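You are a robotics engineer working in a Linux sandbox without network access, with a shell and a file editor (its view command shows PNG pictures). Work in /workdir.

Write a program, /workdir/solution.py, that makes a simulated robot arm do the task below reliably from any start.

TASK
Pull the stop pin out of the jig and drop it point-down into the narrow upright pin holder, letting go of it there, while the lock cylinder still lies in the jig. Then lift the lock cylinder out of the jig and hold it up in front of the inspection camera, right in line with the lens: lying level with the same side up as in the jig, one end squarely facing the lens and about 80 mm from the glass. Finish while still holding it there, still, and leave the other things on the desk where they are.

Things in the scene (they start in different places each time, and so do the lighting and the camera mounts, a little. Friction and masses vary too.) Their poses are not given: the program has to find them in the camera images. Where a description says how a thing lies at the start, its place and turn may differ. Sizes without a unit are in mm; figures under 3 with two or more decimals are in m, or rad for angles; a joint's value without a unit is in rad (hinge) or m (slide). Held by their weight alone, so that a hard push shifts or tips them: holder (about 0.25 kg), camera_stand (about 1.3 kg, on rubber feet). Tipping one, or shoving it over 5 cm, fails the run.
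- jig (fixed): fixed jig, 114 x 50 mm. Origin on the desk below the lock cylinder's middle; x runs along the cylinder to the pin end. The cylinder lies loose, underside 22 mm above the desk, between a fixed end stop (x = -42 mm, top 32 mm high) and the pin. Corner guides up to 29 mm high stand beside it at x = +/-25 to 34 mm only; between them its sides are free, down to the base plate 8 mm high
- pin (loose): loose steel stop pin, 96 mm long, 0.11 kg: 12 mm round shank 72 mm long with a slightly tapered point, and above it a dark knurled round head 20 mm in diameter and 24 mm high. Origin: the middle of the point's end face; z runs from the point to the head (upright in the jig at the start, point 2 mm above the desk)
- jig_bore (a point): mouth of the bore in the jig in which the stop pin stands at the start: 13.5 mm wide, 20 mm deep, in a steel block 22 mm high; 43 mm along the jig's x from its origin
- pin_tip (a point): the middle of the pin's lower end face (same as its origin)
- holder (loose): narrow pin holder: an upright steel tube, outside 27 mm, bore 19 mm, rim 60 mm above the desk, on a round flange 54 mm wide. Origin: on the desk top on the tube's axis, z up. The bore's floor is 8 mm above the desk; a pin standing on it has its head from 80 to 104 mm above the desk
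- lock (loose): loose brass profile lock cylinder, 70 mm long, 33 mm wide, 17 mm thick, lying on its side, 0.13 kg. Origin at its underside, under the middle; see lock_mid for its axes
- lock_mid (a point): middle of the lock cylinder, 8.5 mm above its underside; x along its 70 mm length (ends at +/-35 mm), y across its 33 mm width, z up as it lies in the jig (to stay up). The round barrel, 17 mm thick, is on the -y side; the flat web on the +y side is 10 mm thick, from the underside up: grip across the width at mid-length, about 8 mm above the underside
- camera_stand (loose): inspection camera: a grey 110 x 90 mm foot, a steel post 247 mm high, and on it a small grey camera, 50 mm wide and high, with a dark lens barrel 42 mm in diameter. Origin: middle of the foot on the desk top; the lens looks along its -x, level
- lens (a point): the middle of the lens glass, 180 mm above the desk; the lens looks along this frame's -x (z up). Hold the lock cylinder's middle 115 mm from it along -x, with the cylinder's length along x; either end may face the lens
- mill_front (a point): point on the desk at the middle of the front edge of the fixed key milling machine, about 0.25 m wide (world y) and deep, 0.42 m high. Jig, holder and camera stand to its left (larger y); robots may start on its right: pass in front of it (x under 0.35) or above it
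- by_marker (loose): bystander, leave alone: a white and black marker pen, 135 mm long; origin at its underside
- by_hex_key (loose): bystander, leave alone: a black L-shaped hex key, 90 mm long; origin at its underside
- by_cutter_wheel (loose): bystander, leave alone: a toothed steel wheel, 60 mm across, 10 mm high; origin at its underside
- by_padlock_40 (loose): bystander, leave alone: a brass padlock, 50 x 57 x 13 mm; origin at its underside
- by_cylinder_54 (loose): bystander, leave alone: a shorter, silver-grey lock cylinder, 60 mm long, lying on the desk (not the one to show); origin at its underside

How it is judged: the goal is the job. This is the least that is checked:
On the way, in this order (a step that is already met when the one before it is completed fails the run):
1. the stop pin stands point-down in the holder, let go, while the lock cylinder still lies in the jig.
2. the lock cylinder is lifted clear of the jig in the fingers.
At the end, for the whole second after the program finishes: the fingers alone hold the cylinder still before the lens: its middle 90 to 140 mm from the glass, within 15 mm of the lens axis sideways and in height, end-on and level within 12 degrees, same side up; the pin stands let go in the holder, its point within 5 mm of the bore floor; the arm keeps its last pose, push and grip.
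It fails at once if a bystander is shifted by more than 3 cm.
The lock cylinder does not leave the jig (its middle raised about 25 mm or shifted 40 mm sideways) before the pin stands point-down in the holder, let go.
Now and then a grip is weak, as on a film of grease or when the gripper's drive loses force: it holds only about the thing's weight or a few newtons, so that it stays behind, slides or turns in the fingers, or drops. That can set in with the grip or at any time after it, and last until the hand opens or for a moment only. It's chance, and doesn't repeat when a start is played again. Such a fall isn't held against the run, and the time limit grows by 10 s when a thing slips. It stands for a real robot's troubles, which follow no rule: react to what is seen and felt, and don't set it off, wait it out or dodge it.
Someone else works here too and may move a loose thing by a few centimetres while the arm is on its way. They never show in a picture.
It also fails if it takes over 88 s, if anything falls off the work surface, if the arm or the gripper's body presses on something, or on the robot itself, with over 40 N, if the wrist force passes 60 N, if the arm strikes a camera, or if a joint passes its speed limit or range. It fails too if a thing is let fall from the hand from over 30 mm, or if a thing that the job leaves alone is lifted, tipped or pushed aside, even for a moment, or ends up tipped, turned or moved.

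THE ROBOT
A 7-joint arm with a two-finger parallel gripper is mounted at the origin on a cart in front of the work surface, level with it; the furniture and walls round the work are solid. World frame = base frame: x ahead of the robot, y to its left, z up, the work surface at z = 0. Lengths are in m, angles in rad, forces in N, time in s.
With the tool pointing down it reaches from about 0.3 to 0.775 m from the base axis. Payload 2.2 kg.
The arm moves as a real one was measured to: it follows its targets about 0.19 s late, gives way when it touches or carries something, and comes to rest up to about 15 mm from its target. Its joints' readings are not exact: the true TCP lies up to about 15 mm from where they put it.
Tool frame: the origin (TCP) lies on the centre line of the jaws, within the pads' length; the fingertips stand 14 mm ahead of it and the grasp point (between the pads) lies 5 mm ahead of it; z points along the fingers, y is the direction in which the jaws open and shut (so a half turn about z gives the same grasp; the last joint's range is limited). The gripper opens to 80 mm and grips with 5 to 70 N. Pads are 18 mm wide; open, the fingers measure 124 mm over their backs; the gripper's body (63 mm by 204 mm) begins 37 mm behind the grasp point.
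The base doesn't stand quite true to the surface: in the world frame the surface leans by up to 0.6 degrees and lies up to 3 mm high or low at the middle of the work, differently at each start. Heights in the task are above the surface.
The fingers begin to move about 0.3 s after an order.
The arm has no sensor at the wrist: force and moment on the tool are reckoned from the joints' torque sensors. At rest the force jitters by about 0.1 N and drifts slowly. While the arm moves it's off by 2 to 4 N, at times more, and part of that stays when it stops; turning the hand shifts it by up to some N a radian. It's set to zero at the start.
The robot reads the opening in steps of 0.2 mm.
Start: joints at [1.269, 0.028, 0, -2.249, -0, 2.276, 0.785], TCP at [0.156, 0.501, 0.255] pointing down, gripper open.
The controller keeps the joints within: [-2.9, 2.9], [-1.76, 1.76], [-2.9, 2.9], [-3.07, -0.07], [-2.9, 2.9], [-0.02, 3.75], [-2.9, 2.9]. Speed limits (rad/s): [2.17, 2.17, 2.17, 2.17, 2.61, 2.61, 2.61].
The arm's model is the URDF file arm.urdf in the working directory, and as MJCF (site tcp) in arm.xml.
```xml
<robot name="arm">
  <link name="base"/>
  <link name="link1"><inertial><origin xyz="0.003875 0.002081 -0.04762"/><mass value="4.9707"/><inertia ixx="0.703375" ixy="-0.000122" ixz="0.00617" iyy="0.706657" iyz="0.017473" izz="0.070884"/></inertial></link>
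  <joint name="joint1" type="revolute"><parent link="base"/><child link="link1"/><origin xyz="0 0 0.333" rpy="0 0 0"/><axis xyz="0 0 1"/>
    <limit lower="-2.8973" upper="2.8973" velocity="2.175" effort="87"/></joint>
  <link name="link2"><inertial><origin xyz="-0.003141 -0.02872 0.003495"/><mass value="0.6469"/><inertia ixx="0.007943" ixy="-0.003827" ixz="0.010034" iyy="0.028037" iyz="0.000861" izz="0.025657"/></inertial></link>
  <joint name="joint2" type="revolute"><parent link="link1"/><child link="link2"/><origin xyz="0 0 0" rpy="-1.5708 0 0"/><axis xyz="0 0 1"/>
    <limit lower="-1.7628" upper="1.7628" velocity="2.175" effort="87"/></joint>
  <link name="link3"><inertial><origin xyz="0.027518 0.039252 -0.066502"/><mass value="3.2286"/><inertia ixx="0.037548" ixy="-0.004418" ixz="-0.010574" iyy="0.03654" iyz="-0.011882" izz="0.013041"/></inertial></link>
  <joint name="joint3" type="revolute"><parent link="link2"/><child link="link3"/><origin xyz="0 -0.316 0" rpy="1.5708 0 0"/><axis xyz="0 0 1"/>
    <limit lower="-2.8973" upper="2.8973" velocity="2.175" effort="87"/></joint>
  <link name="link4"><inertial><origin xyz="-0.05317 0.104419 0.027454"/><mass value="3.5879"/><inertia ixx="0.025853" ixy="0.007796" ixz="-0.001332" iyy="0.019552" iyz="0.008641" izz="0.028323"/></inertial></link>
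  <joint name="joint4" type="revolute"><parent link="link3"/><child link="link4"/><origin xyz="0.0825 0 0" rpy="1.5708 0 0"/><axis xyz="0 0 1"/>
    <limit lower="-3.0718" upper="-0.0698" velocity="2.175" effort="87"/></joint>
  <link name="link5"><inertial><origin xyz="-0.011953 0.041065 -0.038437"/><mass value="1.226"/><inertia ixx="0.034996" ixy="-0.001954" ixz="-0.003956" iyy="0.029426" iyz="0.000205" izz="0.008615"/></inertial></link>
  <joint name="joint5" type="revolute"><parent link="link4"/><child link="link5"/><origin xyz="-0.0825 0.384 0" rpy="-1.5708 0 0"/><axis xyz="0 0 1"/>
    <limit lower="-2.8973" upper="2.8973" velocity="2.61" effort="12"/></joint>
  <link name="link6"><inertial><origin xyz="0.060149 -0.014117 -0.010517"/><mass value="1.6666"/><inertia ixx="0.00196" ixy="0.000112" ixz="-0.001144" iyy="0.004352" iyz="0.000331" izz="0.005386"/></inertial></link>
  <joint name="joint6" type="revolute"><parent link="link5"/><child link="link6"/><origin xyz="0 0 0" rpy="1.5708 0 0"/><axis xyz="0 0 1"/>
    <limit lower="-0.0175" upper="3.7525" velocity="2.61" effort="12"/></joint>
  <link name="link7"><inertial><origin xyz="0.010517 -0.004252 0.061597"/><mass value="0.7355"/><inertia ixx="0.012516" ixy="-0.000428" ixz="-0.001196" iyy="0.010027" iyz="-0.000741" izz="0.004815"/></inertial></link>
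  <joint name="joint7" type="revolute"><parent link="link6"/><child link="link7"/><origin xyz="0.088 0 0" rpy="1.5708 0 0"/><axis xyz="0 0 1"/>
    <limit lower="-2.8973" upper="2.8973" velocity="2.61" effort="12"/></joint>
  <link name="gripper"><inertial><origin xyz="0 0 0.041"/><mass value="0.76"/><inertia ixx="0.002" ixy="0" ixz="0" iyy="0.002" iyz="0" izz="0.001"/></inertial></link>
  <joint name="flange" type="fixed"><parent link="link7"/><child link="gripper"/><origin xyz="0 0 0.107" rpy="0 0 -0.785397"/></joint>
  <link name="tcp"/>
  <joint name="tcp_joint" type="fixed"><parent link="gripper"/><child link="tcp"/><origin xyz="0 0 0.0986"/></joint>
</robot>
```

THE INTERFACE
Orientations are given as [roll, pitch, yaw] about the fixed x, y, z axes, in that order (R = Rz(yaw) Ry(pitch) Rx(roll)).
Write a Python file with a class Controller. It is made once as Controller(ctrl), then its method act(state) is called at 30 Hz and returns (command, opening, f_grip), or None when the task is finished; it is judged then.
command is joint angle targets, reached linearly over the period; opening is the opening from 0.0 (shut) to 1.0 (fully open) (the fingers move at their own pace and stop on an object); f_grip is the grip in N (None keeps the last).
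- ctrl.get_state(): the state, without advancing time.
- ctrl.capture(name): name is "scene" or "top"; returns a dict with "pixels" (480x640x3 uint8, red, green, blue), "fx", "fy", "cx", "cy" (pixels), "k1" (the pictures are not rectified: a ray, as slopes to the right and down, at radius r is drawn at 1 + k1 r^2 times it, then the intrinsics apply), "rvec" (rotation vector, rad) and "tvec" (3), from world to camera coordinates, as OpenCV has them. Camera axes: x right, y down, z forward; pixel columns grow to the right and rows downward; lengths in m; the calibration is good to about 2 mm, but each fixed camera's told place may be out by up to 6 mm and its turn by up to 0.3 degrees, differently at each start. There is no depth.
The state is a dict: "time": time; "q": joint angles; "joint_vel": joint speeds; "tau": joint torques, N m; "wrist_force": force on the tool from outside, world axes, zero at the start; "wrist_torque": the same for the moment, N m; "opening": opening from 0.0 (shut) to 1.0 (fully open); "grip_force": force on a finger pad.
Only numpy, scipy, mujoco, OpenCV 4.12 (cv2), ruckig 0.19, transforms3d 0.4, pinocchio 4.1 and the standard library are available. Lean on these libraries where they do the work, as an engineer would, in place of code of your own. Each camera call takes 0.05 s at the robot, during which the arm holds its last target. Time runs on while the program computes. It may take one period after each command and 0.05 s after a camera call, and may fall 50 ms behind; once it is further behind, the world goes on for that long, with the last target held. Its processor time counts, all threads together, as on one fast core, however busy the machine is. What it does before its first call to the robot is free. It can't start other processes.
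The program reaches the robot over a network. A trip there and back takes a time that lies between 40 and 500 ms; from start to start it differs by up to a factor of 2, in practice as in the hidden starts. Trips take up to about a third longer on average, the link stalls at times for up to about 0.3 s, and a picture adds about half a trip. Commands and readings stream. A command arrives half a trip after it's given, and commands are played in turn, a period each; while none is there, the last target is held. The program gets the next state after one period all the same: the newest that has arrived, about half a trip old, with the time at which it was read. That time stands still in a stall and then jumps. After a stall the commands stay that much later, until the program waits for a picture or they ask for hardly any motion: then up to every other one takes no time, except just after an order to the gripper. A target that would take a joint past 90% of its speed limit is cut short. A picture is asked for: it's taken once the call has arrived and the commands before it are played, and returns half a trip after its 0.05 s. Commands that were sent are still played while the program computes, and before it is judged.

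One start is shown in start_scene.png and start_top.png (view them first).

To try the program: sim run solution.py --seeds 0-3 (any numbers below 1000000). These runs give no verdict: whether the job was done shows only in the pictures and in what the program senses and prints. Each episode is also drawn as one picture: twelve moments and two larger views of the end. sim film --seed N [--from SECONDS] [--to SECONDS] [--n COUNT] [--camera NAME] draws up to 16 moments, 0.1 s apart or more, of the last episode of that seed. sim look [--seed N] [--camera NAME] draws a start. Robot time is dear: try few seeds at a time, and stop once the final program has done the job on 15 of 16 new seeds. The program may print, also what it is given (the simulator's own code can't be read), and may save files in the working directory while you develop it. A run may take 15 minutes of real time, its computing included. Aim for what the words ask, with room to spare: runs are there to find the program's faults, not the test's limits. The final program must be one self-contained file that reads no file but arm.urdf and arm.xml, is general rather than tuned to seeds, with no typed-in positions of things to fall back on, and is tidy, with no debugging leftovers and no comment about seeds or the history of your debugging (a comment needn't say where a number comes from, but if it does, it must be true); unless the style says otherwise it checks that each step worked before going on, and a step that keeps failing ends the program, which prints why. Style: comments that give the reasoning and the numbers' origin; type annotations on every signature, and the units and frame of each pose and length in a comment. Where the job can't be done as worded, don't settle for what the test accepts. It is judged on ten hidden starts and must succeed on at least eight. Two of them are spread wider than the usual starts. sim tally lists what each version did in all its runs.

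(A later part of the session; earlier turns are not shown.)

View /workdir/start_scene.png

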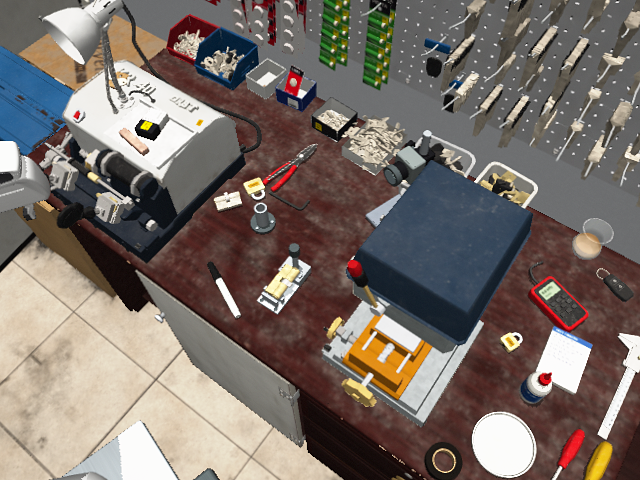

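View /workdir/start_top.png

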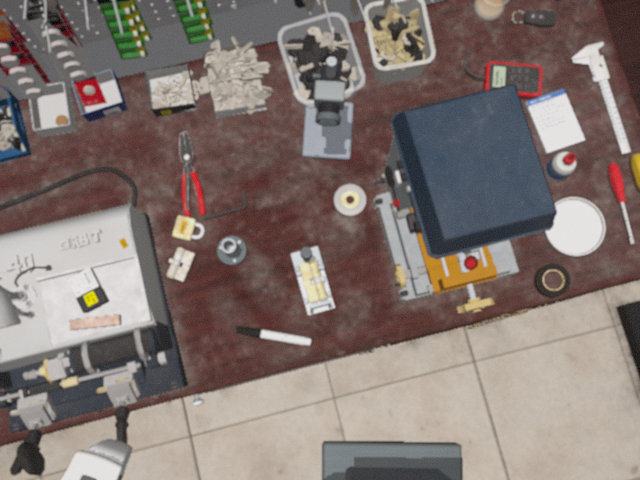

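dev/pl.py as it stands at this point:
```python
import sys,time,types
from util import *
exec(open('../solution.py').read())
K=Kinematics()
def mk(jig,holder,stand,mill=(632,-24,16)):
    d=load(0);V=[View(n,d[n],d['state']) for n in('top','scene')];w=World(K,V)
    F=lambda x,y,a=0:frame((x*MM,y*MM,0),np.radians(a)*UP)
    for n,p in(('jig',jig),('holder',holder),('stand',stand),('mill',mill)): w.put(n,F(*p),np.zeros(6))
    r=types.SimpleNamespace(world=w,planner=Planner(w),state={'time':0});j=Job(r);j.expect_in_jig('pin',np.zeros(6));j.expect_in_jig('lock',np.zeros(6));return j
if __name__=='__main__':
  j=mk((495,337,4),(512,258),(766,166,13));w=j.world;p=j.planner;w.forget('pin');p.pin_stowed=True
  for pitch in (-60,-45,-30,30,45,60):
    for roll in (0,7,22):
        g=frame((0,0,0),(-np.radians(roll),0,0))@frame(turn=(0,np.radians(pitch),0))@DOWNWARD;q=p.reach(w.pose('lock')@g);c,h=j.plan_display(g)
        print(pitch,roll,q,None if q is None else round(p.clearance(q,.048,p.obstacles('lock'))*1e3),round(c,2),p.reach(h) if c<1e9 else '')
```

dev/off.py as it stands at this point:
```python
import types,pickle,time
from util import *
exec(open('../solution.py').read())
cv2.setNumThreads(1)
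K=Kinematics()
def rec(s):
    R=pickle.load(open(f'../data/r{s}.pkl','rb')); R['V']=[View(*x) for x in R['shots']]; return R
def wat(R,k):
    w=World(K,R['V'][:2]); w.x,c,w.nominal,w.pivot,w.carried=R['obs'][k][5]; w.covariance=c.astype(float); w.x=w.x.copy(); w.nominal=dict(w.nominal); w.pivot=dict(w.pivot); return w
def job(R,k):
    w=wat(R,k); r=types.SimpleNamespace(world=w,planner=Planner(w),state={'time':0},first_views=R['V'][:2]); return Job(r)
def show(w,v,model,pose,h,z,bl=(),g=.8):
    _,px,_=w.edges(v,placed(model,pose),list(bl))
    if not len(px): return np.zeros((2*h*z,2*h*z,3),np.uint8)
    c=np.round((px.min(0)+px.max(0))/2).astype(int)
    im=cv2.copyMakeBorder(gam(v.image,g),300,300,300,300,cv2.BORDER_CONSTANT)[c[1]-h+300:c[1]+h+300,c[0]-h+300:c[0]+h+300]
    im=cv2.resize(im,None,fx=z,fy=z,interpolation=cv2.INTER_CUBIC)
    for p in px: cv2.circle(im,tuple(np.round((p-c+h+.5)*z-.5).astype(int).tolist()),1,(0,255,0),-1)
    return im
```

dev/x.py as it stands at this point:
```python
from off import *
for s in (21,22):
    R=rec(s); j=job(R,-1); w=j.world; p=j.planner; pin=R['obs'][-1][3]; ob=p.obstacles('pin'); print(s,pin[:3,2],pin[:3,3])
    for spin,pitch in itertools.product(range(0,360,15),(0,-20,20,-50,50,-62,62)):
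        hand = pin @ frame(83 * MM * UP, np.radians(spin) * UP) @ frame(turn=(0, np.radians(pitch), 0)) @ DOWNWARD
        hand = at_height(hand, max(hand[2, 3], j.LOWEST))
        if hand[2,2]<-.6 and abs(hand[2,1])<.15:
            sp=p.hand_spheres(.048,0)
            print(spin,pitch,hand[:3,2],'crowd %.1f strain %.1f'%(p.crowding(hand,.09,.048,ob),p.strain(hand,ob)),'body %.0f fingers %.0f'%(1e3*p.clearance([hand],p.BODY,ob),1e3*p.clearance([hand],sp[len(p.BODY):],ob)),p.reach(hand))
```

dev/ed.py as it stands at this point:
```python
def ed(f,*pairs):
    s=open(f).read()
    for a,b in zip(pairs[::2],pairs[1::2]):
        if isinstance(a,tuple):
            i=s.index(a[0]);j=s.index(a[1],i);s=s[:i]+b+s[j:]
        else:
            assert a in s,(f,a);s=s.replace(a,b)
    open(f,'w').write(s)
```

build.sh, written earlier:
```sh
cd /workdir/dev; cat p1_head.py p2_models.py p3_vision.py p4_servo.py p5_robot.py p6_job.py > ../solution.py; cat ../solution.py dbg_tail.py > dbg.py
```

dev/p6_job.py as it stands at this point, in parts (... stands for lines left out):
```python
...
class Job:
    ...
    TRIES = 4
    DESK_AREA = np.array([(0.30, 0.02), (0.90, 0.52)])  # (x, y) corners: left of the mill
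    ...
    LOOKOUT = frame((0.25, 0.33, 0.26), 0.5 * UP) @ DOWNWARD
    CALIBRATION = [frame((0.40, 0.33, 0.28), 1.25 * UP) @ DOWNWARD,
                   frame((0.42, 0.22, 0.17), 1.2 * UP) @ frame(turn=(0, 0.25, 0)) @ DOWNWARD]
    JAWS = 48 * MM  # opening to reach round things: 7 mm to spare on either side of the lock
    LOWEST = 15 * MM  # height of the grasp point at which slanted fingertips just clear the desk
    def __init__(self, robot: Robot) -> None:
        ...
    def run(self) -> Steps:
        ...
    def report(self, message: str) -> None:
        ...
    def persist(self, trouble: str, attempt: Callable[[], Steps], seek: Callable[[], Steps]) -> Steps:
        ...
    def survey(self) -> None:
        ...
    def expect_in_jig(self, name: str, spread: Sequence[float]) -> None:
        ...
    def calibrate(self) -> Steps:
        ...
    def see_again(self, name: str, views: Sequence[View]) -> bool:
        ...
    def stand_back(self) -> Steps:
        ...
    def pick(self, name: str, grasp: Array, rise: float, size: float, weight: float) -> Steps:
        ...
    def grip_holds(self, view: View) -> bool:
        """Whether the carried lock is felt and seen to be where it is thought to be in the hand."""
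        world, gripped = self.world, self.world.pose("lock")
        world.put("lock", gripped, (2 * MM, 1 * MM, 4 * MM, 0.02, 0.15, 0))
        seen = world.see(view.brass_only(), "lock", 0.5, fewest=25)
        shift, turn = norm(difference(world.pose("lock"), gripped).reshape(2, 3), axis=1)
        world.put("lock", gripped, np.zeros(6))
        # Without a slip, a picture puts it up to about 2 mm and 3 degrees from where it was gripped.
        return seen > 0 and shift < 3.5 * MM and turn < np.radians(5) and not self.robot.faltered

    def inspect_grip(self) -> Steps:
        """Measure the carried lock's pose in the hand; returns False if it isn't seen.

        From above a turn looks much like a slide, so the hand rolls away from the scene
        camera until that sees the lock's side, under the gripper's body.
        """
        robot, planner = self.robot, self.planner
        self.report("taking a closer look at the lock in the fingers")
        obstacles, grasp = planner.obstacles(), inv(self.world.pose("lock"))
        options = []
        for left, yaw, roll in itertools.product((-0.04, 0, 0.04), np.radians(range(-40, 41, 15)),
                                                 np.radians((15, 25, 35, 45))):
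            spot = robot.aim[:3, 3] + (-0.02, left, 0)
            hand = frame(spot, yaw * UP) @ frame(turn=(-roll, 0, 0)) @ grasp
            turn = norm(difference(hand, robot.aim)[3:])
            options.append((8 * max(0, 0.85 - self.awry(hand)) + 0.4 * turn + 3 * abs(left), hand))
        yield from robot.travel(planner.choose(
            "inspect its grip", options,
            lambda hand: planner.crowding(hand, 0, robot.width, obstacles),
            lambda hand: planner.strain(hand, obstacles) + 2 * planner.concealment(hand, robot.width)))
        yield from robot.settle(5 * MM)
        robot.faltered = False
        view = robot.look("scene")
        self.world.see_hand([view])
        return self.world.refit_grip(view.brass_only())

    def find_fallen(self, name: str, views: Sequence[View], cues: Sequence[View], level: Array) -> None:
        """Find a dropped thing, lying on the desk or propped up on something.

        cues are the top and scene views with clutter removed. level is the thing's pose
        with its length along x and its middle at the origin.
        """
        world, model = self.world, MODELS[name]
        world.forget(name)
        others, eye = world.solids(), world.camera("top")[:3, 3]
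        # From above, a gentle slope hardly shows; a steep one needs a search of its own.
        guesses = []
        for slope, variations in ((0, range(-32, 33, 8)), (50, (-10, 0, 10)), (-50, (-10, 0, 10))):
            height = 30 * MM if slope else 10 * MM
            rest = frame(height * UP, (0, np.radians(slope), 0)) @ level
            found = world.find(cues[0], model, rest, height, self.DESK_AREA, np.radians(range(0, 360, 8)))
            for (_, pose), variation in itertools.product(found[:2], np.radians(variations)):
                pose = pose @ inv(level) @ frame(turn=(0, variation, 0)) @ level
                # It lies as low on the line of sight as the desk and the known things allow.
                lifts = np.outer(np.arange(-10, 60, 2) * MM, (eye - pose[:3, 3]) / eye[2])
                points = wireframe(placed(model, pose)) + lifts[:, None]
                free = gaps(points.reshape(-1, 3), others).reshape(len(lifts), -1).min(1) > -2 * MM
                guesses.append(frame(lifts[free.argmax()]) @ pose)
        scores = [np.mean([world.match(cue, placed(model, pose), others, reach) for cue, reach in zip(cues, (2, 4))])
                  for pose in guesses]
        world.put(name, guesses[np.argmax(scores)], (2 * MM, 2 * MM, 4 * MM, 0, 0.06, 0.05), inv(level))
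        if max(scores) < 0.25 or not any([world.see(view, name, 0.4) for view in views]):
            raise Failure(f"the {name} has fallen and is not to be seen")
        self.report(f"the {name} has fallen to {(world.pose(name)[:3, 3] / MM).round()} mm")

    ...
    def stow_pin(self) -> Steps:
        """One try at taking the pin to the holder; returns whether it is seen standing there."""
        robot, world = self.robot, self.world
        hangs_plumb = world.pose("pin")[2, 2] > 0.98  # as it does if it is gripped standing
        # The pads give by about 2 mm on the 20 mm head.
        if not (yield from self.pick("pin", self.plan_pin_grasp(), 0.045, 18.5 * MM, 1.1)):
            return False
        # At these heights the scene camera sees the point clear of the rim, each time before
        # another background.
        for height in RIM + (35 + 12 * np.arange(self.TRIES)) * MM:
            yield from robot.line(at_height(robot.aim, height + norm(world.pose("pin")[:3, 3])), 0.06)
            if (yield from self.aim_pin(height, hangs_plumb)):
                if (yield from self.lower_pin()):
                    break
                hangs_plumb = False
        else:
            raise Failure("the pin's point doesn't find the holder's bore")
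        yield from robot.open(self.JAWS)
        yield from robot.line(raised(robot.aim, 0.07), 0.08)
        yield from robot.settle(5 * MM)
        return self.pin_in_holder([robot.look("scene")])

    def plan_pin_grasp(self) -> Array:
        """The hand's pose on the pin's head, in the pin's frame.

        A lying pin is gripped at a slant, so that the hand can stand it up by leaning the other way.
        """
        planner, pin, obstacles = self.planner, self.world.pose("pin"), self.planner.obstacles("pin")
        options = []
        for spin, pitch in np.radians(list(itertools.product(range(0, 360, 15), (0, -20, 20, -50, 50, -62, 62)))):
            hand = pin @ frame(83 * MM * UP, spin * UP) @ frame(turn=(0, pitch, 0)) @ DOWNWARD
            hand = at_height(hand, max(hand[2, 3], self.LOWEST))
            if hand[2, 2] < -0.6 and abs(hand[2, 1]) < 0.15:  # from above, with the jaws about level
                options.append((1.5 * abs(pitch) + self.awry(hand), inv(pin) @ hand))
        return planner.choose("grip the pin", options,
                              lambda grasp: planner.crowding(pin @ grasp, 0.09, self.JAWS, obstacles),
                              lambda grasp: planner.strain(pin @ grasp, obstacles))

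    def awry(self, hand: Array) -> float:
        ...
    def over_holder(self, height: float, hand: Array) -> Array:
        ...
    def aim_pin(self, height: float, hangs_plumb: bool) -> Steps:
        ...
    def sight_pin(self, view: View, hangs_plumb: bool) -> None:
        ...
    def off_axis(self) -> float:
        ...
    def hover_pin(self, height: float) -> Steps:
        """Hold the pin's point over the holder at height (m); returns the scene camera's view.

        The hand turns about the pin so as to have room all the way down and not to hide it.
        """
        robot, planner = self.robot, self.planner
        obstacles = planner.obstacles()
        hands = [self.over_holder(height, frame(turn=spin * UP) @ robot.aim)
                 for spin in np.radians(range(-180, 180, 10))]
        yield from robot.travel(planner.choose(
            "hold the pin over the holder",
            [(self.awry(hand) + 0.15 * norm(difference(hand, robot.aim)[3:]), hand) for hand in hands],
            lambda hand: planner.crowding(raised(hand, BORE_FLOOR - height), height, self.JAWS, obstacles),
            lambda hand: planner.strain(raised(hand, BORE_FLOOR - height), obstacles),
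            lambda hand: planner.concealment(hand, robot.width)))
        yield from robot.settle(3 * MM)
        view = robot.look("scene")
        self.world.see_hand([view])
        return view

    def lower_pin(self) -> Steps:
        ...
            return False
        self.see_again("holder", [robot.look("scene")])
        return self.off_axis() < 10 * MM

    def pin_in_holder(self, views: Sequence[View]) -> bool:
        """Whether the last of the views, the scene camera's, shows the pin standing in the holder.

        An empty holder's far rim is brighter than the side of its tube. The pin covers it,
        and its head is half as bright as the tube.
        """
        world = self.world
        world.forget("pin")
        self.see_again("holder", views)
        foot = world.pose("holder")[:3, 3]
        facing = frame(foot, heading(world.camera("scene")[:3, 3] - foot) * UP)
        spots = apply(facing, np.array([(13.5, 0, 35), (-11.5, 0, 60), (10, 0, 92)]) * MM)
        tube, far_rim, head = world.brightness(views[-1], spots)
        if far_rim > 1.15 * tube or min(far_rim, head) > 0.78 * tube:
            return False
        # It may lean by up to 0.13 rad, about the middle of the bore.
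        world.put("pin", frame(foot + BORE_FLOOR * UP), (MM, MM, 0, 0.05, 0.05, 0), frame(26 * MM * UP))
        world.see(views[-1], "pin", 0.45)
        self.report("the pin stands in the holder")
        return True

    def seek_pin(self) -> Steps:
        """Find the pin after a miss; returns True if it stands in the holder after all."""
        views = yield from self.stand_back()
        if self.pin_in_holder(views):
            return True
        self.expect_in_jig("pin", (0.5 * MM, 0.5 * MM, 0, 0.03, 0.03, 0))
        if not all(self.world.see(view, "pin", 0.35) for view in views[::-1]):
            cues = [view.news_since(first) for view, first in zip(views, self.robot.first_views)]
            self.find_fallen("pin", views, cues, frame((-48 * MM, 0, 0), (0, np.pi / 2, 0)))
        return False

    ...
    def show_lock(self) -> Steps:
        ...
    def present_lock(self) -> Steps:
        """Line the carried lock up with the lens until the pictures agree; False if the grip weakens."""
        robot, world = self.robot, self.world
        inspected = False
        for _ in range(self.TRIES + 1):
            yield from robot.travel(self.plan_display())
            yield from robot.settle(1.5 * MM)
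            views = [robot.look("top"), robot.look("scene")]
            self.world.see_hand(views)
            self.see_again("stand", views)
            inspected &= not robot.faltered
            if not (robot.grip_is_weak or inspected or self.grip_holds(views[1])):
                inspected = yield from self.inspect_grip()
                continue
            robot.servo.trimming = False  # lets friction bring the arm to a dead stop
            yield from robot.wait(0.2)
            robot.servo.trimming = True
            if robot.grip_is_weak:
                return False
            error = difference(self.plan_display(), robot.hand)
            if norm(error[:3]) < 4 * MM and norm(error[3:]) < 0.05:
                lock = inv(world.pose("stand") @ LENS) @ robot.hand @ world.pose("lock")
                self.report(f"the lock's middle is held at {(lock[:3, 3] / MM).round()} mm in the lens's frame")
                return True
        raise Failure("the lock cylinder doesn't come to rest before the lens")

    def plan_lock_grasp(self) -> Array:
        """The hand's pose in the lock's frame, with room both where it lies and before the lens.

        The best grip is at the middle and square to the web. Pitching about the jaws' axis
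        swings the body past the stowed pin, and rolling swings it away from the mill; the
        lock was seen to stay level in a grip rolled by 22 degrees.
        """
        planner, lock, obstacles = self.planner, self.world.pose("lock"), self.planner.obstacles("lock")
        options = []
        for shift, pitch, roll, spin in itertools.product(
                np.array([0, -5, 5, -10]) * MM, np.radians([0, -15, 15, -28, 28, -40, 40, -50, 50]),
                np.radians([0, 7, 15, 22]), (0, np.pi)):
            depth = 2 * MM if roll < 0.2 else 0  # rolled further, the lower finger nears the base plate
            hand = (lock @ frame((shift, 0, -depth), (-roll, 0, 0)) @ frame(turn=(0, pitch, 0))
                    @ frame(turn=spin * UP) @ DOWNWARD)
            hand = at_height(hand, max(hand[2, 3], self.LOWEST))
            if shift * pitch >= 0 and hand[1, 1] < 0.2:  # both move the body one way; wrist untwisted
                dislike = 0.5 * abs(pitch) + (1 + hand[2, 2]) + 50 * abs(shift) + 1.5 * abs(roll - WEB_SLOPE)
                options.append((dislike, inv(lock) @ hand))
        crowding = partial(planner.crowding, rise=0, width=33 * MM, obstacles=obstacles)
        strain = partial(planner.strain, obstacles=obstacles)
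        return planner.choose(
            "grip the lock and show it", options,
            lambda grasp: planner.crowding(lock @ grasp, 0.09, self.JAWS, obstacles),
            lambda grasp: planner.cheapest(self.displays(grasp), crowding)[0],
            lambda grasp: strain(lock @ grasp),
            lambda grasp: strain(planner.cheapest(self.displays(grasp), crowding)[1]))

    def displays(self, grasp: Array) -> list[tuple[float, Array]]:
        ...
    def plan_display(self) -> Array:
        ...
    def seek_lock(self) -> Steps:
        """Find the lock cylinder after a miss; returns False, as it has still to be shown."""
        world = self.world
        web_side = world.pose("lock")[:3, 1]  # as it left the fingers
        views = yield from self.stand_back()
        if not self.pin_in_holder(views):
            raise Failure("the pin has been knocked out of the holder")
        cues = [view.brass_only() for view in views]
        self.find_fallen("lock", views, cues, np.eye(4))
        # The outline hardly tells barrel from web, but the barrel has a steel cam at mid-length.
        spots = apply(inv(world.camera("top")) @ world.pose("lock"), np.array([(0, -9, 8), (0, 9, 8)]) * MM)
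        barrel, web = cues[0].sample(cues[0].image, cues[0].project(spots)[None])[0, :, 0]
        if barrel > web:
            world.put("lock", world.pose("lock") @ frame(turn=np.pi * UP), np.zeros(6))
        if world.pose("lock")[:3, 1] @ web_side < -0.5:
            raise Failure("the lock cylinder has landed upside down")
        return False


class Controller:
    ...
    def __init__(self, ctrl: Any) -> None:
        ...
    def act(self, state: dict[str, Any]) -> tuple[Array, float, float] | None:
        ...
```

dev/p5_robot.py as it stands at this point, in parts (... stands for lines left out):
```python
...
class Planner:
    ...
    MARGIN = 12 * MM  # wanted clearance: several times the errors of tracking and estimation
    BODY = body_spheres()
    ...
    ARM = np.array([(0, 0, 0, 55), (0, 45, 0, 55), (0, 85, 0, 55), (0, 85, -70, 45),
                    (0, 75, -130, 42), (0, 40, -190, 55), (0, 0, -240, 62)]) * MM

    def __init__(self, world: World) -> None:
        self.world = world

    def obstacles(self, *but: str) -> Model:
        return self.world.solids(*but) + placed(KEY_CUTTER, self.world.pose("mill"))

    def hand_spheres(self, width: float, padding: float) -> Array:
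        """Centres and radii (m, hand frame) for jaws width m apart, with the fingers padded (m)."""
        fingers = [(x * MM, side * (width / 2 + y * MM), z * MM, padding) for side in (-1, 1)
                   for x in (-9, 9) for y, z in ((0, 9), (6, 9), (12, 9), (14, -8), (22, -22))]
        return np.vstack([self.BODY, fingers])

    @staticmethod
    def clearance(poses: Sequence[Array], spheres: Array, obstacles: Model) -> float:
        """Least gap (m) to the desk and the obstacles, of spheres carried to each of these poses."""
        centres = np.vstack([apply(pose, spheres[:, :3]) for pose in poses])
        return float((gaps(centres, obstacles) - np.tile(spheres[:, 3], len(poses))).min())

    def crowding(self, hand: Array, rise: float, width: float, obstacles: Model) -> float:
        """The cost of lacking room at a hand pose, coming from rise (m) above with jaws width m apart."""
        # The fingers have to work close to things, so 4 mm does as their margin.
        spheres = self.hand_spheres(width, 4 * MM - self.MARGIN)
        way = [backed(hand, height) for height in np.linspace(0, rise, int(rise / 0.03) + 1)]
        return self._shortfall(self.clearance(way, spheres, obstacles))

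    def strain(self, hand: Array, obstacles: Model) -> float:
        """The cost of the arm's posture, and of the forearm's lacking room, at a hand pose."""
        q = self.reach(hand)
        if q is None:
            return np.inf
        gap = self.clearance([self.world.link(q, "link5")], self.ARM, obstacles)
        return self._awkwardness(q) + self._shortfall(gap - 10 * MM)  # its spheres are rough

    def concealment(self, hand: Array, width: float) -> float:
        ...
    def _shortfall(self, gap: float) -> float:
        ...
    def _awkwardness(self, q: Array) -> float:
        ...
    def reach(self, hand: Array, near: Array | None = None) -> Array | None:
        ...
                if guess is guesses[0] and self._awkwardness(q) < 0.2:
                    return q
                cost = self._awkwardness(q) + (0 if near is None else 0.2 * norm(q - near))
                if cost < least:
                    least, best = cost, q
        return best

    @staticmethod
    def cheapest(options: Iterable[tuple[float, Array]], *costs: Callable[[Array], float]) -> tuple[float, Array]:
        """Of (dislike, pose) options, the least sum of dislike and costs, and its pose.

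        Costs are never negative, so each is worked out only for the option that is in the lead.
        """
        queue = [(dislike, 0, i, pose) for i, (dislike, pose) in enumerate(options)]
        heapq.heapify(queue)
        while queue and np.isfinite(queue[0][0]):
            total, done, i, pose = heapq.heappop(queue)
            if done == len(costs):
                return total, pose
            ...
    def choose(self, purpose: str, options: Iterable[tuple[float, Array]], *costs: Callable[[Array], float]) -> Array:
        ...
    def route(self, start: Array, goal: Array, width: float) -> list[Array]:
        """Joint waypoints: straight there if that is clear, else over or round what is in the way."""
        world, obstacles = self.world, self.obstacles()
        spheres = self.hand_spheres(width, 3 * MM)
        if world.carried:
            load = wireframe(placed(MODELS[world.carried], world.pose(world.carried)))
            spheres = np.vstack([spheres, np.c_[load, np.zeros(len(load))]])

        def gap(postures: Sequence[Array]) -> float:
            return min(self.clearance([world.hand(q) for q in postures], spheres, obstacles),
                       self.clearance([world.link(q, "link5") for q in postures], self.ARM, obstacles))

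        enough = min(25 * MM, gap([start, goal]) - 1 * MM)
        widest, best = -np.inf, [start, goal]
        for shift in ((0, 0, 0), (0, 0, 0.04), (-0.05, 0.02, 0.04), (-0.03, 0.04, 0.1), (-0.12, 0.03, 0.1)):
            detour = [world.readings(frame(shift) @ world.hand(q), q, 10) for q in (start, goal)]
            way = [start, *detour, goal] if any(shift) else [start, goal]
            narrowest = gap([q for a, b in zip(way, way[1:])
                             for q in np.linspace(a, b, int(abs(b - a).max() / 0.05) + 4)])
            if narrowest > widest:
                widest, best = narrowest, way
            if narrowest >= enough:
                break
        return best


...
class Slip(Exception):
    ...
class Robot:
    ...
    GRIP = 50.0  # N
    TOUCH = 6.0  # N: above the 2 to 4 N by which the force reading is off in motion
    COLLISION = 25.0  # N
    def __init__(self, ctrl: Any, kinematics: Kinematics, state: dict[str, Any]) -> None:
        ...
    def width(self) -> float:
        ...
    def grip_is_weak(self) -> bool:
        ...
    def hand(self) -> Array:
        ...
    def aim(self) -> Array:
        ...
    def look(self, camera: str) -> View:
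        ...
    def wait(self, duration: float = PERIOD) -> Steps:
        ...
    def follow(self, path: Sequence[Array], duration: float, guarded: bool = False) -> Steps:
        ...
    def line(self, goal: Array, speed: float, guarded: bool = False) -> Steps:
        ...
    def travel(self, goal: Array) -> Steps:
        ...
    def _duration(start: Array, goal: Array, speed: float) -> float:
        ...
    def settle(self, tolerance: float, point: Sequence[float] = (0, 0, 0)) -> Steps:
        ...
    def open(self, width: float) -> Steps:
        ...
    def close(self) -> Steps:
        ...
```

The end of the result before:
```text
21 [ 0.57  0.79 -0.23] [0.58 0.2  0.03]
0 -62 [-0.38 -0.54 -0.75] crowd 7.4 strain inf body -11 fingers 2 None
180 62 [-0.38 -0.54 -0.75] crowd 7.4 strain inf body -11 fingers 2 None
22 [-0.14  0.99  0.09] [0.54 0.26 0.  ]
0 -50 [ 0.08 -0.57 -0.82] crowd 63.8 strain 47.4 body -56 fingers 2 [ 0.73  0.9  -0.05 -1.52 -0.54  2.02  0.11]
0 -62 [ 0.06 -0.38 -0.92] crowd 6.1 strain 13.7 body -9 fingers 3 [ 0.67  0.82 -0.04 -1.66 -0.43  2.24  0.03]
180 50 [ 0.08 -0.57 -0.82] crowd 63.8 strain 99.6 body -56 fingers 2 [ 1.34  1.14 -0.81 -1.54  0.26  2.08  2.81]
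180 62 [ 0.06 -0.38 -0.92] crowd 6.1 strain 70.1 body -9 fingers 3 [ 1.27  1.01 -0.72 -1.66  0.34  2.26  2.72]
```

```bash
cd /workdir/dev && cat mc2.py; cat > mc4.py <<'E'
from pl import *
import pickle
rng=np.random.default_rng(0)
for holder in [(582,317),(468,392),(404,404),(512,258),(450,300),(600,400)]:
    j=mk((510,190,4),holder,(766,246,0)); w=j.world; p=j.planner; w.carried='pin'; ob=p.obstacles(); out=[]
    for pitch in (50,62,75,88):
        best=(np.inf,)
        for sg,sp in ((-1,0),(1,np.pi)):
            g=frame(83*MM*UP,sp*UP)@frame(turn=(0,sg*np.radians(pitch),0))@DOWNWARD; w.put('pin',inv(g),np.zeros(6))
            for spin in range(-180,180,15):
                h=frame(w.pose('holder')[:3,3]+BORE_FLOOR*UP,np.radians(spin)*UP)@g
                c=p.crowding(h,.095,.048,ob)
                if c<12: c+=p.strain(h,ob)
                if c<best[0]: best=(c,sg,h[:3,2],p.concealment(raised(h,.087),.018),p.reach(h))
        print(holder,pitch,*best)
E
python mc4.py
```

```text
from pl import *
rng=np.random.default_rng(int(sys.argv[1]));N=int(sys.argv[2])
o=pickle.load(open('lk.pkl','rb'));cases=[(*o[k][0],k) for k in sorted(o)][int(sys.argv[1])::4]
for J,H,S,k in cases:
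    j=mk(J,H,S);w=j.world;p=j.planner;t=time.process_time()
    cl=lambda h,*b:p.clearance([h],p.BODY,p.obstacles(*b))*1e3
    try:
        g=j.plan_pin_grasp();c0=cl(w.pose('pin')@g,'pin');w.put('pin',raised(w.pose('holder'),.008),np.zeros(6))
        g=j.plan_lock_grasp();h=w.pose('lock')@g;c1=cl(h,'lock');q=p.reach(h);cf=p.clearance([h],p.hand_spheres(.048,0)[-20:],p.obstacles('lock'))*1e3
        w.put('lock',inv(g),np.zeros(6));w.carried='lock';hd=j.plan_display();c2=cl(hd)
        if min(c0,c1,c2)<8 or abs(g[0,2])>.4 or abs(g[1,2])>.2 or time.process_time()-t>1.5: print(k,np.round(J),np.round(apply(inv(w.pose('jig')),w.pose('holder')[:3,3])[:2]*1e3),np.round(S),'clr',np.round([c0,c1,cf,c2]),'g',round(g[0,3]*1e3),Rotation.from_matrix((g@DOWNWARD)[:3,:3]).as_euler('XYZ',True).round(),q.round(1),'%.1fs'%(time.process_time()-t))
    except Failure as e: print('FAIL',k,np.round(J),np.round(H),np.round(S),e,'%.1fs'%(time.process_time()-t))
(582, 317) 50 0.1345542284341623 1 [-0.38  0.66 -0.64] 2.0 [ 0.24  0.82  0.07 -1.55  0.87  1.94  1.61]
(582, 317) 62 0.20779168857776048 -1 [ 0.85 -0.23 -0.47] 0.42603550295857995 [ 1.71  1.38 -1.09 -2.09  0.4   3.22  1.98]
(582, 317) 75 0.2689098737268128 1 [ 0.97 -0.   -0.26] 1.0680473372781063 [ 0.86  0.66 -0.24 -2.04 -2.33  2.27  0.56]
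(582, 317) 88 0.2654495071030191 1 [ 1.   -0.   -0.03] 0.46227810650887574 [ 0.89  0.74 -0.22 -2.06 -2.36  1.96  0.65]
(468, 392) 50 0.1200355975710558 1 [-0.66  0.38 -0.64] 1.4319526627218935 [ 0.45  0.8   0.05 -1.56  0.69  1.76  1.45]
(468, 392) 62 0.11494508191171601 1 [-0.76  0.44 -0.47] 2.0 [ 0.4   0.92  0.06 -1.42  0.77  1.55  1.43]
(468, 392) 75 0.14335827470479104 1 [-0.68  0.68 -0.26] 2.0 [ 0.32  0.91  0.08 -1.55  1.04  1.57  1.42]
(468, 392) 88 0.15301504667969362 1 [-0.71  0.71 -0.03] 2.0 [ 0.28  1.04  0.09 -1.44  1.14  1.38  1.41]
(404, 404) 50 0.16023997224834485 1 [-0.38  0.66 -0.64] 2.0 [ 0.5   0.52  0.09 -2.08  1.17  2.22  1.48]
(404, 404) 62 0.1400743221586213 1 [-0.62  0.62 -0.47] 2.0 [ 0.44  0.68  0.08 -1.88  1.03  1.86  1.39]
(404, 404) 75 0.14564530488652228 1 [-0.68  0.68 -0.26] 2.0 [ 0.38  0.79  0.08 -1.79  1.11  1.66  1.33]
(404, 404) 88 0.15187971921313148 1 [-0.71  0.71 -0.03] 2.0 [ 0.34  0.91  0.09 -1.7   1.18  1.46  1.31]
(512, 258) 50 0.006203268934795676 1 [-0.66 -0.38 -0.64] 0.07396449704142012 [ 0.48  1.   -0.   -1.14 -0.03  1.27  0.75]
(512, 258) 62 0.20301740341586114 1 [ 0.76 -0.44 -0.47] 0.21375739644970415 [ 0.81  0.51 -0.13 -2.18 -1.63  2.22  0.28]
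(512, 258) 75 0.23374902887378882 1 [ 0.93 -0.25 -0.26] 0.2670118343195266 [ 0.86  0.54 -0.16 -2.28 -2.04  2.07  0.52]
(512, 258) 88 0.2292602308782741 1 [ 0.97 -0.26 -0.03] 0.23964497041420116 [ 0.92  0.65 -0.15 -2.26 -2.05  1.8   0.61]
(450, 300) 50 0.005184054217847355 1 [-0.66 -0.38 -0.64] 0.08949704142011834 [ 0.57  0.87  0.   -1.38  0.04  1.38  0.82]
(450, 300) 62 0.0332265357419535 1 [-0.85 -0.23 -0.47] 0.125 [ 0.48  1.04  0.01 -1.14  0.22  1.13  1.  ]
(450, 300) 75 0.045866140510102696 1 [-0.93 -0.25 -0.26] 0.5392011834319528 [ 0.46  1.38  0.02 -0.62  0.3   0.72  1.08]
(450, 300) 88 0.2413744314252608 1 [ 1.   -0.   -0.03] 0.23964497041420116 [ 1.05  0.58 -0.16 -2.41 -2.21  1.77  0.72]
(600, 400) 50 0.1414720221439246 -1 [ 0.38  0.66 -0.64] 2.0 [-0.17  1.02  0.77 -1.93 -0.15  3.4  -0.01]
(600, 400) 62 0.17532799682823072 1 [-0.23  0.85 -0.47] 2.0 [ 0.3   0.9   0.11 -1.49  1.22  2.05  1.64]
(600, 400) 75 0.18541858117148044 1 [-0.25  0.93 -0.26] 1.775887573964497 [ 0.25  0.98  0.12 -1.44  1.36  1.87  1.54]
(600, 400) 88 0.2158882499359956 1 [ 0.    1.   -0.03] 0.7573964497041421 [ 0.21  0.96  0.16 -1.6   1.74  1.87  1.33]
```

```bash
cd /workdir/dev && ls ../data; cat > x.py <<'E'
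from off import *
import glob,re
def feats(w,v):
    foot=w.pose('holder')[:3,3]; facing=frame(foot,heading(w.camera('scene')[:3,3]-foot)*UP)
    return w.brightness(v,apply(facing,np.array([(13.5,0,35),(-11.5,0,60),(11.5,0,60),(10,0,92),(0,0,104),(0,0,60)])*MM))
L=[]
for f in sorted(glob.glob('../data/r[0-9]*.pkl')):
    s=re.findall(r'r(\d+)',f)[0]
    try: R=rec(s)
    except Exception as e: continue
    ks=[k for k,o in enumerate(R['obs']) if o[1]=='pin' and o[5][4] is None and abs(o[3][2,3]-.008)<.003 and R['V'][o[0]].camera=='scene']
    try:
        w0=wat(R,7); b=feats(w0,R['V'][1]); w0.forget('pin'); w0.put("pin", frame(w0.pose('holder')[:3,3] + BORE_FLOOR * UP), (MM, MM, 0, 0.05, 0.05, 0), frame(26 * MM * UP)); e0=w0.see(R['V'][1],'pin',.01)
        t='%4s empty %s %.2f'%(s,b.round(),e0)
        for k in ks[:1]:
            w=wat(R,k); v=R['V'][R['obs'][k][0]]; a=feats(w,v); e=w.see(v,'pin',.01); t+='   in %s %.2f'%(a.round(),e)
            im=show(w,v,MODELS['pin'],w.pose('pin'),30,4,w.blockers(v,'pin')); cv2.putText(im,s,(4,14),0,.5,(255,255,0)); L.append(im)
        print(t)
    except Exception as e: print(s,'x',e)
save('a',grid(L,6))
E
python x.py
```

View /workdir/dev/a.png

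```text
cal_1888082.pkl
cal_2160806.pkl
cal_2203878.pkl
look
probe_2222156.pkl
r0.pkl
r10.pkl
r105.pkl
r11.pkl
r12.pkl
r13.pkl
r14.pkl
r15.pkl
r16.pkl
r17.pkl
r18.pkl
r19.pkl
r20.pkl
r21.pkl
r22.pkl
r23.pkl
r24.pkl
r25.pkl
r37.pkl
r4.pkl
r62.pkl
r7.pkl
r78.pkl
r8.pkl
r84.pkl
r9.pkl
r96.pkl
rx.pkl
ry.pkl
s0.pkl
s1.pkl
s10.pkl
s11.pkl
s2.pkl
s3.pkl
s4.pkl
s5.pkl
s6.pkl
s7.pkl
s8.pkl
s9.pkl
touch.pkl
   0 empty [111. 237. 251. 128.  87. 111.] 0.25   in [91. 42. 97. 42. 46. 88.] 0.48
  10 empty [126. 210. 199. 213.  55. 128.] 0.21   in [ 98.  53. 111.  53.  63.  98.] 0.68
 105 empty [ 74. 150. 187. 171.  57.  75.] 0.28   in [62. 37. 82. 37. 44. 62.] 0.50
  11 empty [112. 244. 230. 185.  41. 113.] 0.39   in [103.  39. 147.  38.  93. 101.] 0.70
  12 empty [ 92. 237. 219. 254.  43.  91.] 0.19   in [ 67.  26. 110.  26.  43.  67.] 0.53
  13 empty [115. 231. 244. 118.  43. 116.] 0.66   in [93. 39. 99. 37. 39. 44.] 0.57
  14 empty [128. 173. 208. 163.  80. 127.] 0.39   in [85. 43. 98. 42. 49. 82.] 0.41
  15 empty [110. 223. 248. 192.  65. 110.] 0.34   in [ 95.  25. 210.  25.  43.  78.] 0.45
  16 empty [ 91. 239. 248. 223.  69.  96.] 0.25   in [72. 25. 85. 25. 32. 74.] 0.66
  17 empty [ 90. 209. 223. 159.  38.  95.] 0.31   in [ 88.  35. 111.  34.  44.  89.] 0.64
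  18 empty [ 94. 208. 216. 242.  65.  93.] 0.30   in [73. 37. 82. 37. 40. 74.] 0.62
19 x list index out of range
  20 empty [230. 189. 223. 145.  51. 233.] 0.31   in [223. 183. 244. 143.  59. 216.] 0.28
  21 empty [ 90. 212. 219. 242.  58.  89.] 0.27
  22 empty [101. 224. 248. 182.  71. 102.] 0.18
  23 empty [106. 209. 231. 127. 204. 110.] 0.23   in [84. 38. 97. 37. 76. 86.] 0.50
  24 empty [ 83. 244. 250. 212.  66.  81.] 0.30   in [71. 23. 87. 23. 31. 63.] 0.68
  25 empty [ 94. 211. 184. 235. 171.  97.] 0.35   in [ 89.  37. 180.  38.  90.  93.] 0.44
  37 empty [ 87. 151. 196. 130. 230.  89.] 0.31   in [ 68.  37. 102.  37.  51.  71.] 0.42
   4 empty [ 82. 175. 216. 227.  59.  81.] 0.24   in [ 80.  40. 119.  39.  52.  84.] 0.64
  62 empty [ 95. 199. 244. 161.  40.  97.] 0.20   in [ 81.  26. 119.  26.  84.  85.] 0.64
   7 empty [ 77. 218. 209. 240.  58.  70.] 0.25
  78 empty [ 75. 200. 216. 165. 100.  76.] 0.19   in [ 54.  27. 117.  27.  47.  59.] 0.63
   8 empty [102. 203. 223. 229.  85. 103.] 0.25   in [ 86.  37. 110.  37.  45.  92.] 0.54
  84 empty [105. 178. 202. 202.  60. 107.] 0.31   in [ 97.  44. 181.  44.  86.  86.] 0.66
   9 empty [ 77. 216. 235. 204.  43.  76.] 0.27   in [ 74.  28. 119.  28.  43.  79.] 0.66
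  96 empty [ 82. 175. 198. 218.  64.  79.] 0.25   in [ 90.  41. 107.  41. 108.  89.] 0.64
```

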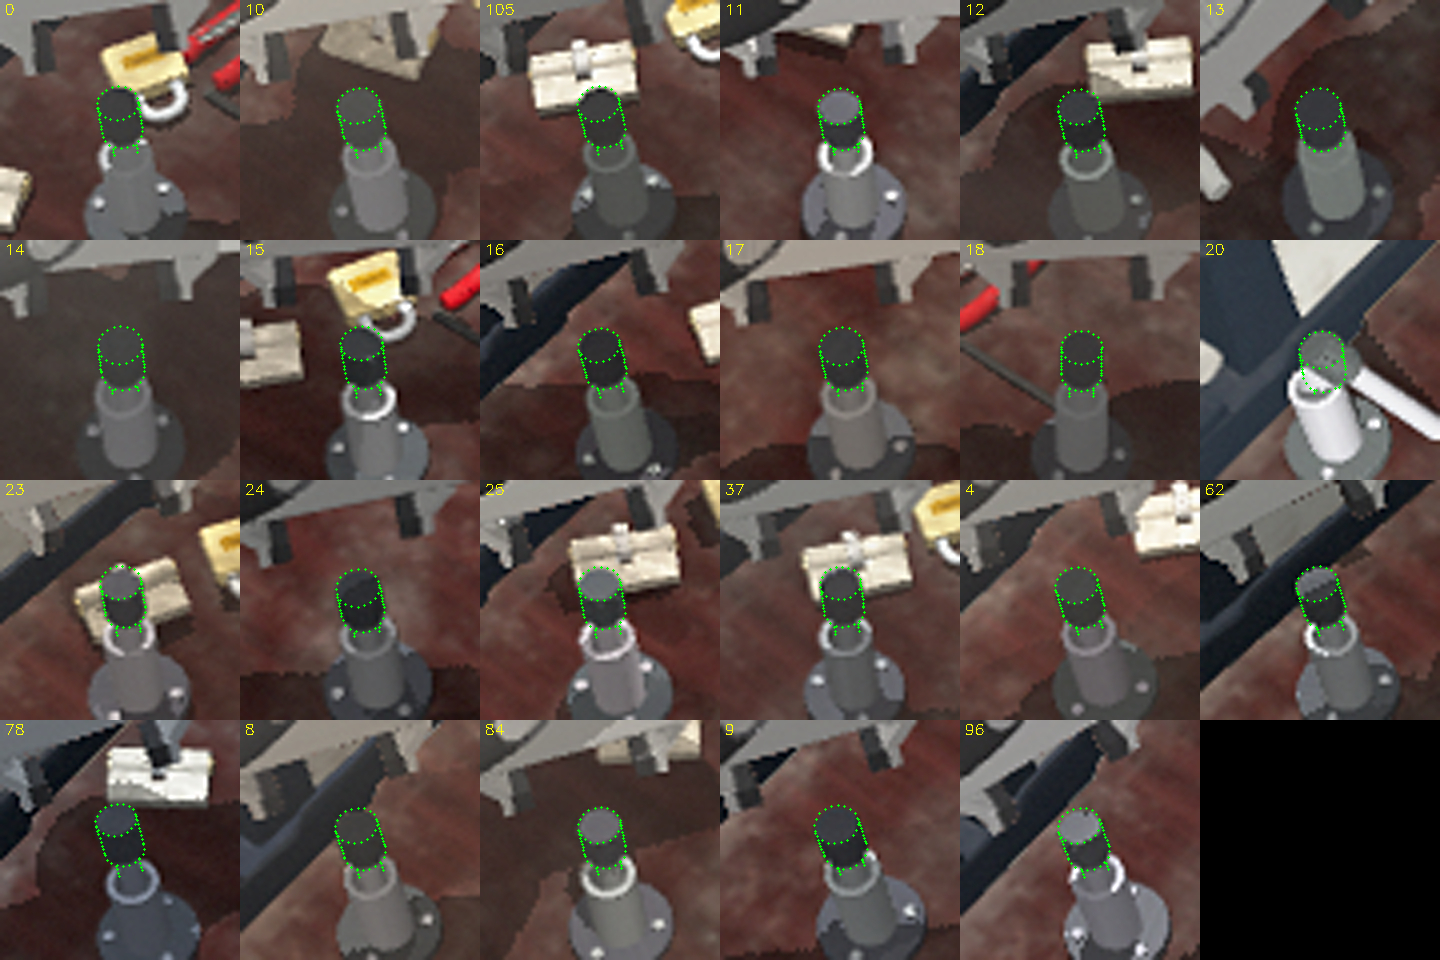

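```bash
cd /workdir/dev && cat > e1.py <<'E'
from ed import ed
ed('p6_job.py',
('        An empty holder\'s far rim is brighter','    def seek_pin'),
'''        An empty holder's far rim is 0.8 to 3 times as bright as the side of its tube. The pin's
        head covers it and is 0.3 to 0.6 times as bright; if it leans off it, its outline must show.
        """
        world = self.world
        world.forget("pin")
        self.see_again("holder", views)
        foot = world.pose("holder")[:3, 3]
        facing = frame(foot, heading(world.camera("scene")[:3, 3] - foot) * UP)
        spots = apply(facing, np.array([(13.5, 0, 35), (-11.5, 0, 60)]) * MM)
        tube, far_rim = world.brightness(views[-1], spots)
        # It may lean by up to 0.13 rad, about the middle of the bore.
        world.put("pin", frame(foot + BORE_FLOOR * UP), (MM, MM, 0, 0.05, 0.05, 0), frame(26 * MM * UP))
        outlined = far_rim < 1.15 * tube and world.see(views[-1], "pin", 0.45)
        if not outlined and far_rim > 0.72 * tube:
            world.forget("pin")
            return False
        self.report("the pin stands in the holder")
        return True

''',
('        scores = [np.mean([world.match(cue','        world.put(name, guesses'),
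'''        scores = [np.mean([world.match(cue, placed(model, pose), others, reach) for cue, reach in zip(cues, (2, 4))])
                  - 4 * ((pose @ inv(level))[2, 3] - 10 * MM)  # lying flat is likelier than propped up
                  for pose in guesses]
''',
"(0, -20, 20, -50, 50, -62, 62)))):","pitches))):",
'''        options = []
        for spin, pitch in np.radians(list(''','''        options, pitches = [], (0, -20, 20, -50, 50, -62, 62, -75, 75, -88, 88)
        for spin, pitch in np.radians(list(''',
"np.array([0, -5, 5, -10]) * MM","np.arange(-15, 16, 5) * MM",
('        cues = [view.brass_only() for view in views]','        # The outline hardly'),
'''        top, scene = (view.brass_only() for view in views)
        self.expect_in_jig("lock", (4 * MM, 0.7 * MM, 0.5 * MM, 0, 0, 0.02))
        if world.see(top, "lock", 0.6, fewest=40):
            world.see(scene, "lock", 0.5)
            self.report("the lock lies in the jig")
            return False
        # Leaving out what was there at the start gets rid of the brass padlock.
        cues = [view.news_since(first.brass_only()) for view, first in zip((top, scene), self.robot.first_views)]
        self.find_fallen("lock", views, cues, np.eye(4))
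''',
"cues[0].sample(cues[0].image, cues[0].project(spots)[None])[0, :, 0]","world.brightness(top, spots)",
'''apply(inv(world.camera("top")) @ world.pose("lock"), np.array([(0, -9''','''apply(world.pose("lock"), np.array([(0, -9''',
('        obstacles, grasp = planner.obstacles(), inv(self.world.pose("lock"))','        yield from robot.settle(5 * MM)\n        robot.faltered'),
'''        obstacles, gripped = planner.obstacles(), world.pose("lock")
        options = []
        for left, up, yaw, roll in itertools.product(
                (-0.04, 0, 0.04), (0, 0.04), np.radians(range(-40, 41, 15)), np.radians((15, 25, 35, 45))):
            spot = robot.aim[:3, 3] + (-0.02, left, up)
            hand = frame(spot, yaw * UP) @ frame(turn=(-roll, 0, 0)) @ inv(gripped)
            turn = norm(difference(hand, robot.aim)[3:])
            options.append((8 * max(0, 0.85 - self.awry(hand)) + 0.4 * turn + 3 * (abs(left) + up), hand))
        # Other brass behind the lock would merge with its silhouette.
        brass, points = robot.first_views[1].brass_only(), wireframe(placed(MODELS["lock"], gripped))
        yield from robot.travel(planner.choose(
            "inspect its grip", options,
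            lambda hand: 6 * world.brightness(brass, apply(hand, points)).mean() / 255,
            lambda hand: planner.crowding(hand, 0, robot.width, obstacles),
            lambda hand: planner.strain(hand, obstacles) + 2 * planner.concealment(hand, robot.width)))
''',
'''        robot, planner = self.robot, self.planner
        self.report("taking''','''        robot, world, planner = self.robot, self.world, self.planner
        self.report("taking''',
'''        self.world.see_hand([view])
        return self.world.refit_grip''','''        world.see_hand([view])
        return world.refit_grip''',
('        inspected = False\n        for _ in range(self.TRIES + 1)','            error = difference(self.plan_display()'),
'''        inspected = False
        for tries_left in reversed(range(self.TRIES)):
            yield from robot.travel(self.plan_display())
            yield from robot.settle(1.5 * MM)
            views = [robot.look("top"), robot.look("scene")]
            world.see_hand(views)
            self.see_again("stand", views)
            robot.servo.trimming = False  # lets friction bring the arm to a dead stop
            yield from robot.wait(0.2)
            robot.servo.trimming = True
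            if robot.grip_is_weak:
                return False
            if robot.faltered or not (inspected or self.grip_holds(views[1])):
                inspected = tries_left > 0 and (yield from self.inspect_grip())
                continue
''',
'''"the lock cylinder doesn't come to rest before the lens"''','''"the pictures don't confirm that the lock cylinder is in line with the lens"''',
'''is felt and seen to be where''','''is seen to be where''',
''' and turn < np.radians(5) and not self.robot.faltered''',''' and turn < np.radians(5)''',
)
ed('p5_robot.py',
('        # The fingers have to work close','    def strain'),
'''        way = [backed(hand, height) for height in np.linspace(0, rise, int(rise / 0.03) + 1)]
        body = self.clearance(way, self.BODY, obstacles)
        fingers = self.clearance(way, self.finger_spheres(width, 0), obstacles)
        # The fingers have to work close to things, so 4 mm does as their margin; but unlike the
        # body they are modelled exactly, and any overlap would stop them.
        return self._shortfall(min(body, fingers + self.MARGIN - 4 * MM)) + max(0, -fingers / MM)

''',
('    def hand_spheres','    @staticmethod\n    def clearance'),
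'''    @staticmethod
    def finger_spheres(width: float, padding: float) -> Array:
        """Centres and radii (m, hand frame) on the edges of jaws width m apart, padded by padding (m)."""
        return np.array([(x * MM, side * (width / 2 + y * MM), z * MM, padding) for side in (-1, 1)
                         for x in (-9, -3, 3, 9) for y, z in ((0, 9), (6, 9), (12, 9), (14, -8), (22, -22))])

''',
"spheres = self.hand_spheres(width, 3 * MM)","spheres = np.vstack([self.BODY, self.finger_spheres(width, 3 * MM)])")
ed('mc2.py',"p.hand_spheres(.048,0)[-20:]","p.finger_spheres(.048,0)")
E
cp mc2.txt mc2_old.txt; python e1.py && sh build.sh && cat > x.py <<'E'
from off import *
L=[]
def drive(g):
    try:
        while 1: next(g)
    except StopIteration as e: return e.value
for s,i in ((20,9),(21,8),(22,8),(23,17),(24,19),(24,29),(25,18),(12,0),(13,0),(62,0),(105,0)):
    R=rec(s); k=next(k for k,o in enumerate(R['obs']) if o[0]==i) if i else 13; j=job(R,k); w=j.world
    def sb():
        return R['V'][i:i+2]; yield
    j.stand_back=sb; nm='pin' if 20<=s<23 else 'lock'; print('--',s); t=time.process_time()
    if not i: j.pin_in_holder=lambda v:True; j.expect_in_jig('lock',np.zeros(6))
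    try:
        r=drive(getattr(j,'seek_'+nm)()); print(r,'%.1fs'%(time.process_time()-t))
        L+=[show(w,v,MODELS[nm],w.pose(nm),40,3) for v in R['V'][i:i+2]]
        if i: g=getattr(j,f'plan_{nm}_grasp')(); h=w.pose(nm)@g; p=j.planner; print(g[:3,3]*1e3,h[:3,2],p.clearance([h],p.BODY,p.obstacles(nm)),p.clearance([h],p.finger_spheres(.048,0),p.obstacles(nm)),'%.1fs'%(time.process_time()-t))
    except Failure as e: print('FAIL',e)
save('a',grid(L,6))
E
python x.py
```

View /workdir/dev/a.png

```text
-- 20
  0.0 s  the pin has fallen to [449. 376.   1.] mm
False 2.8s
[ 0.  0. 83.] [-0.49  0.49 -0.72] -0.002017777964158911 0.0045962676950508504 3.2s
-- 21
  0.0 s  the pin has fallen to [587. 200.   7.] mm
False 2.8s
[-7.16  0.   83.08] [-0.01 -0.02 -1.  ] -0.008320703206600506 0.005786796749745046 3.1s
-- 22
  0.0 s  the pin has fallen to [545. 257.   4.] mm
False 2.8s
[-3.49 -0.02 83.31] [-0.    0.05 -1.  ] 0.029709013520281463 0.005367926300135668 3.0s
-- 23
  0.0 s  the pin stands in the holder
FAIL the lock has fallen and is not to be seen
-- 24
  0.0 s  the pin stands in the holder
  0.0 s  the lock has fallen to [561. 181.   9.] mm
False 3.2s
[-5.07  0.    5.91] [-0.11 -0.05 -0.99] 0.02933219667332744 0.0007572164786100316 3.6s
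-- 24
  0.0 s  the pin stands in the holder
  0.0 s  the lock has fallen to [556. 176.   8.] mm
False 3.2s
[-10.16   0.     7.22] [-0.12 -0.04 -0.99] 0.028491038140040677 0.0015109726014038288 3.7s
-- 25
  0.0 s  the pin stands in the holder
  0.0 s  the lock has fallen to [522. 154.   9.] mm
FAIL the lock cylinder has landed upside down
-- 12
FAIL the lock has fallen and is not to be seen
-- 13
FAIL the lock has fallen and is not to be seen
-- 62
FAIL the lock has fallen and is not to be seen
-- 105
FAIL the lock has fallen and is not to be seen
```

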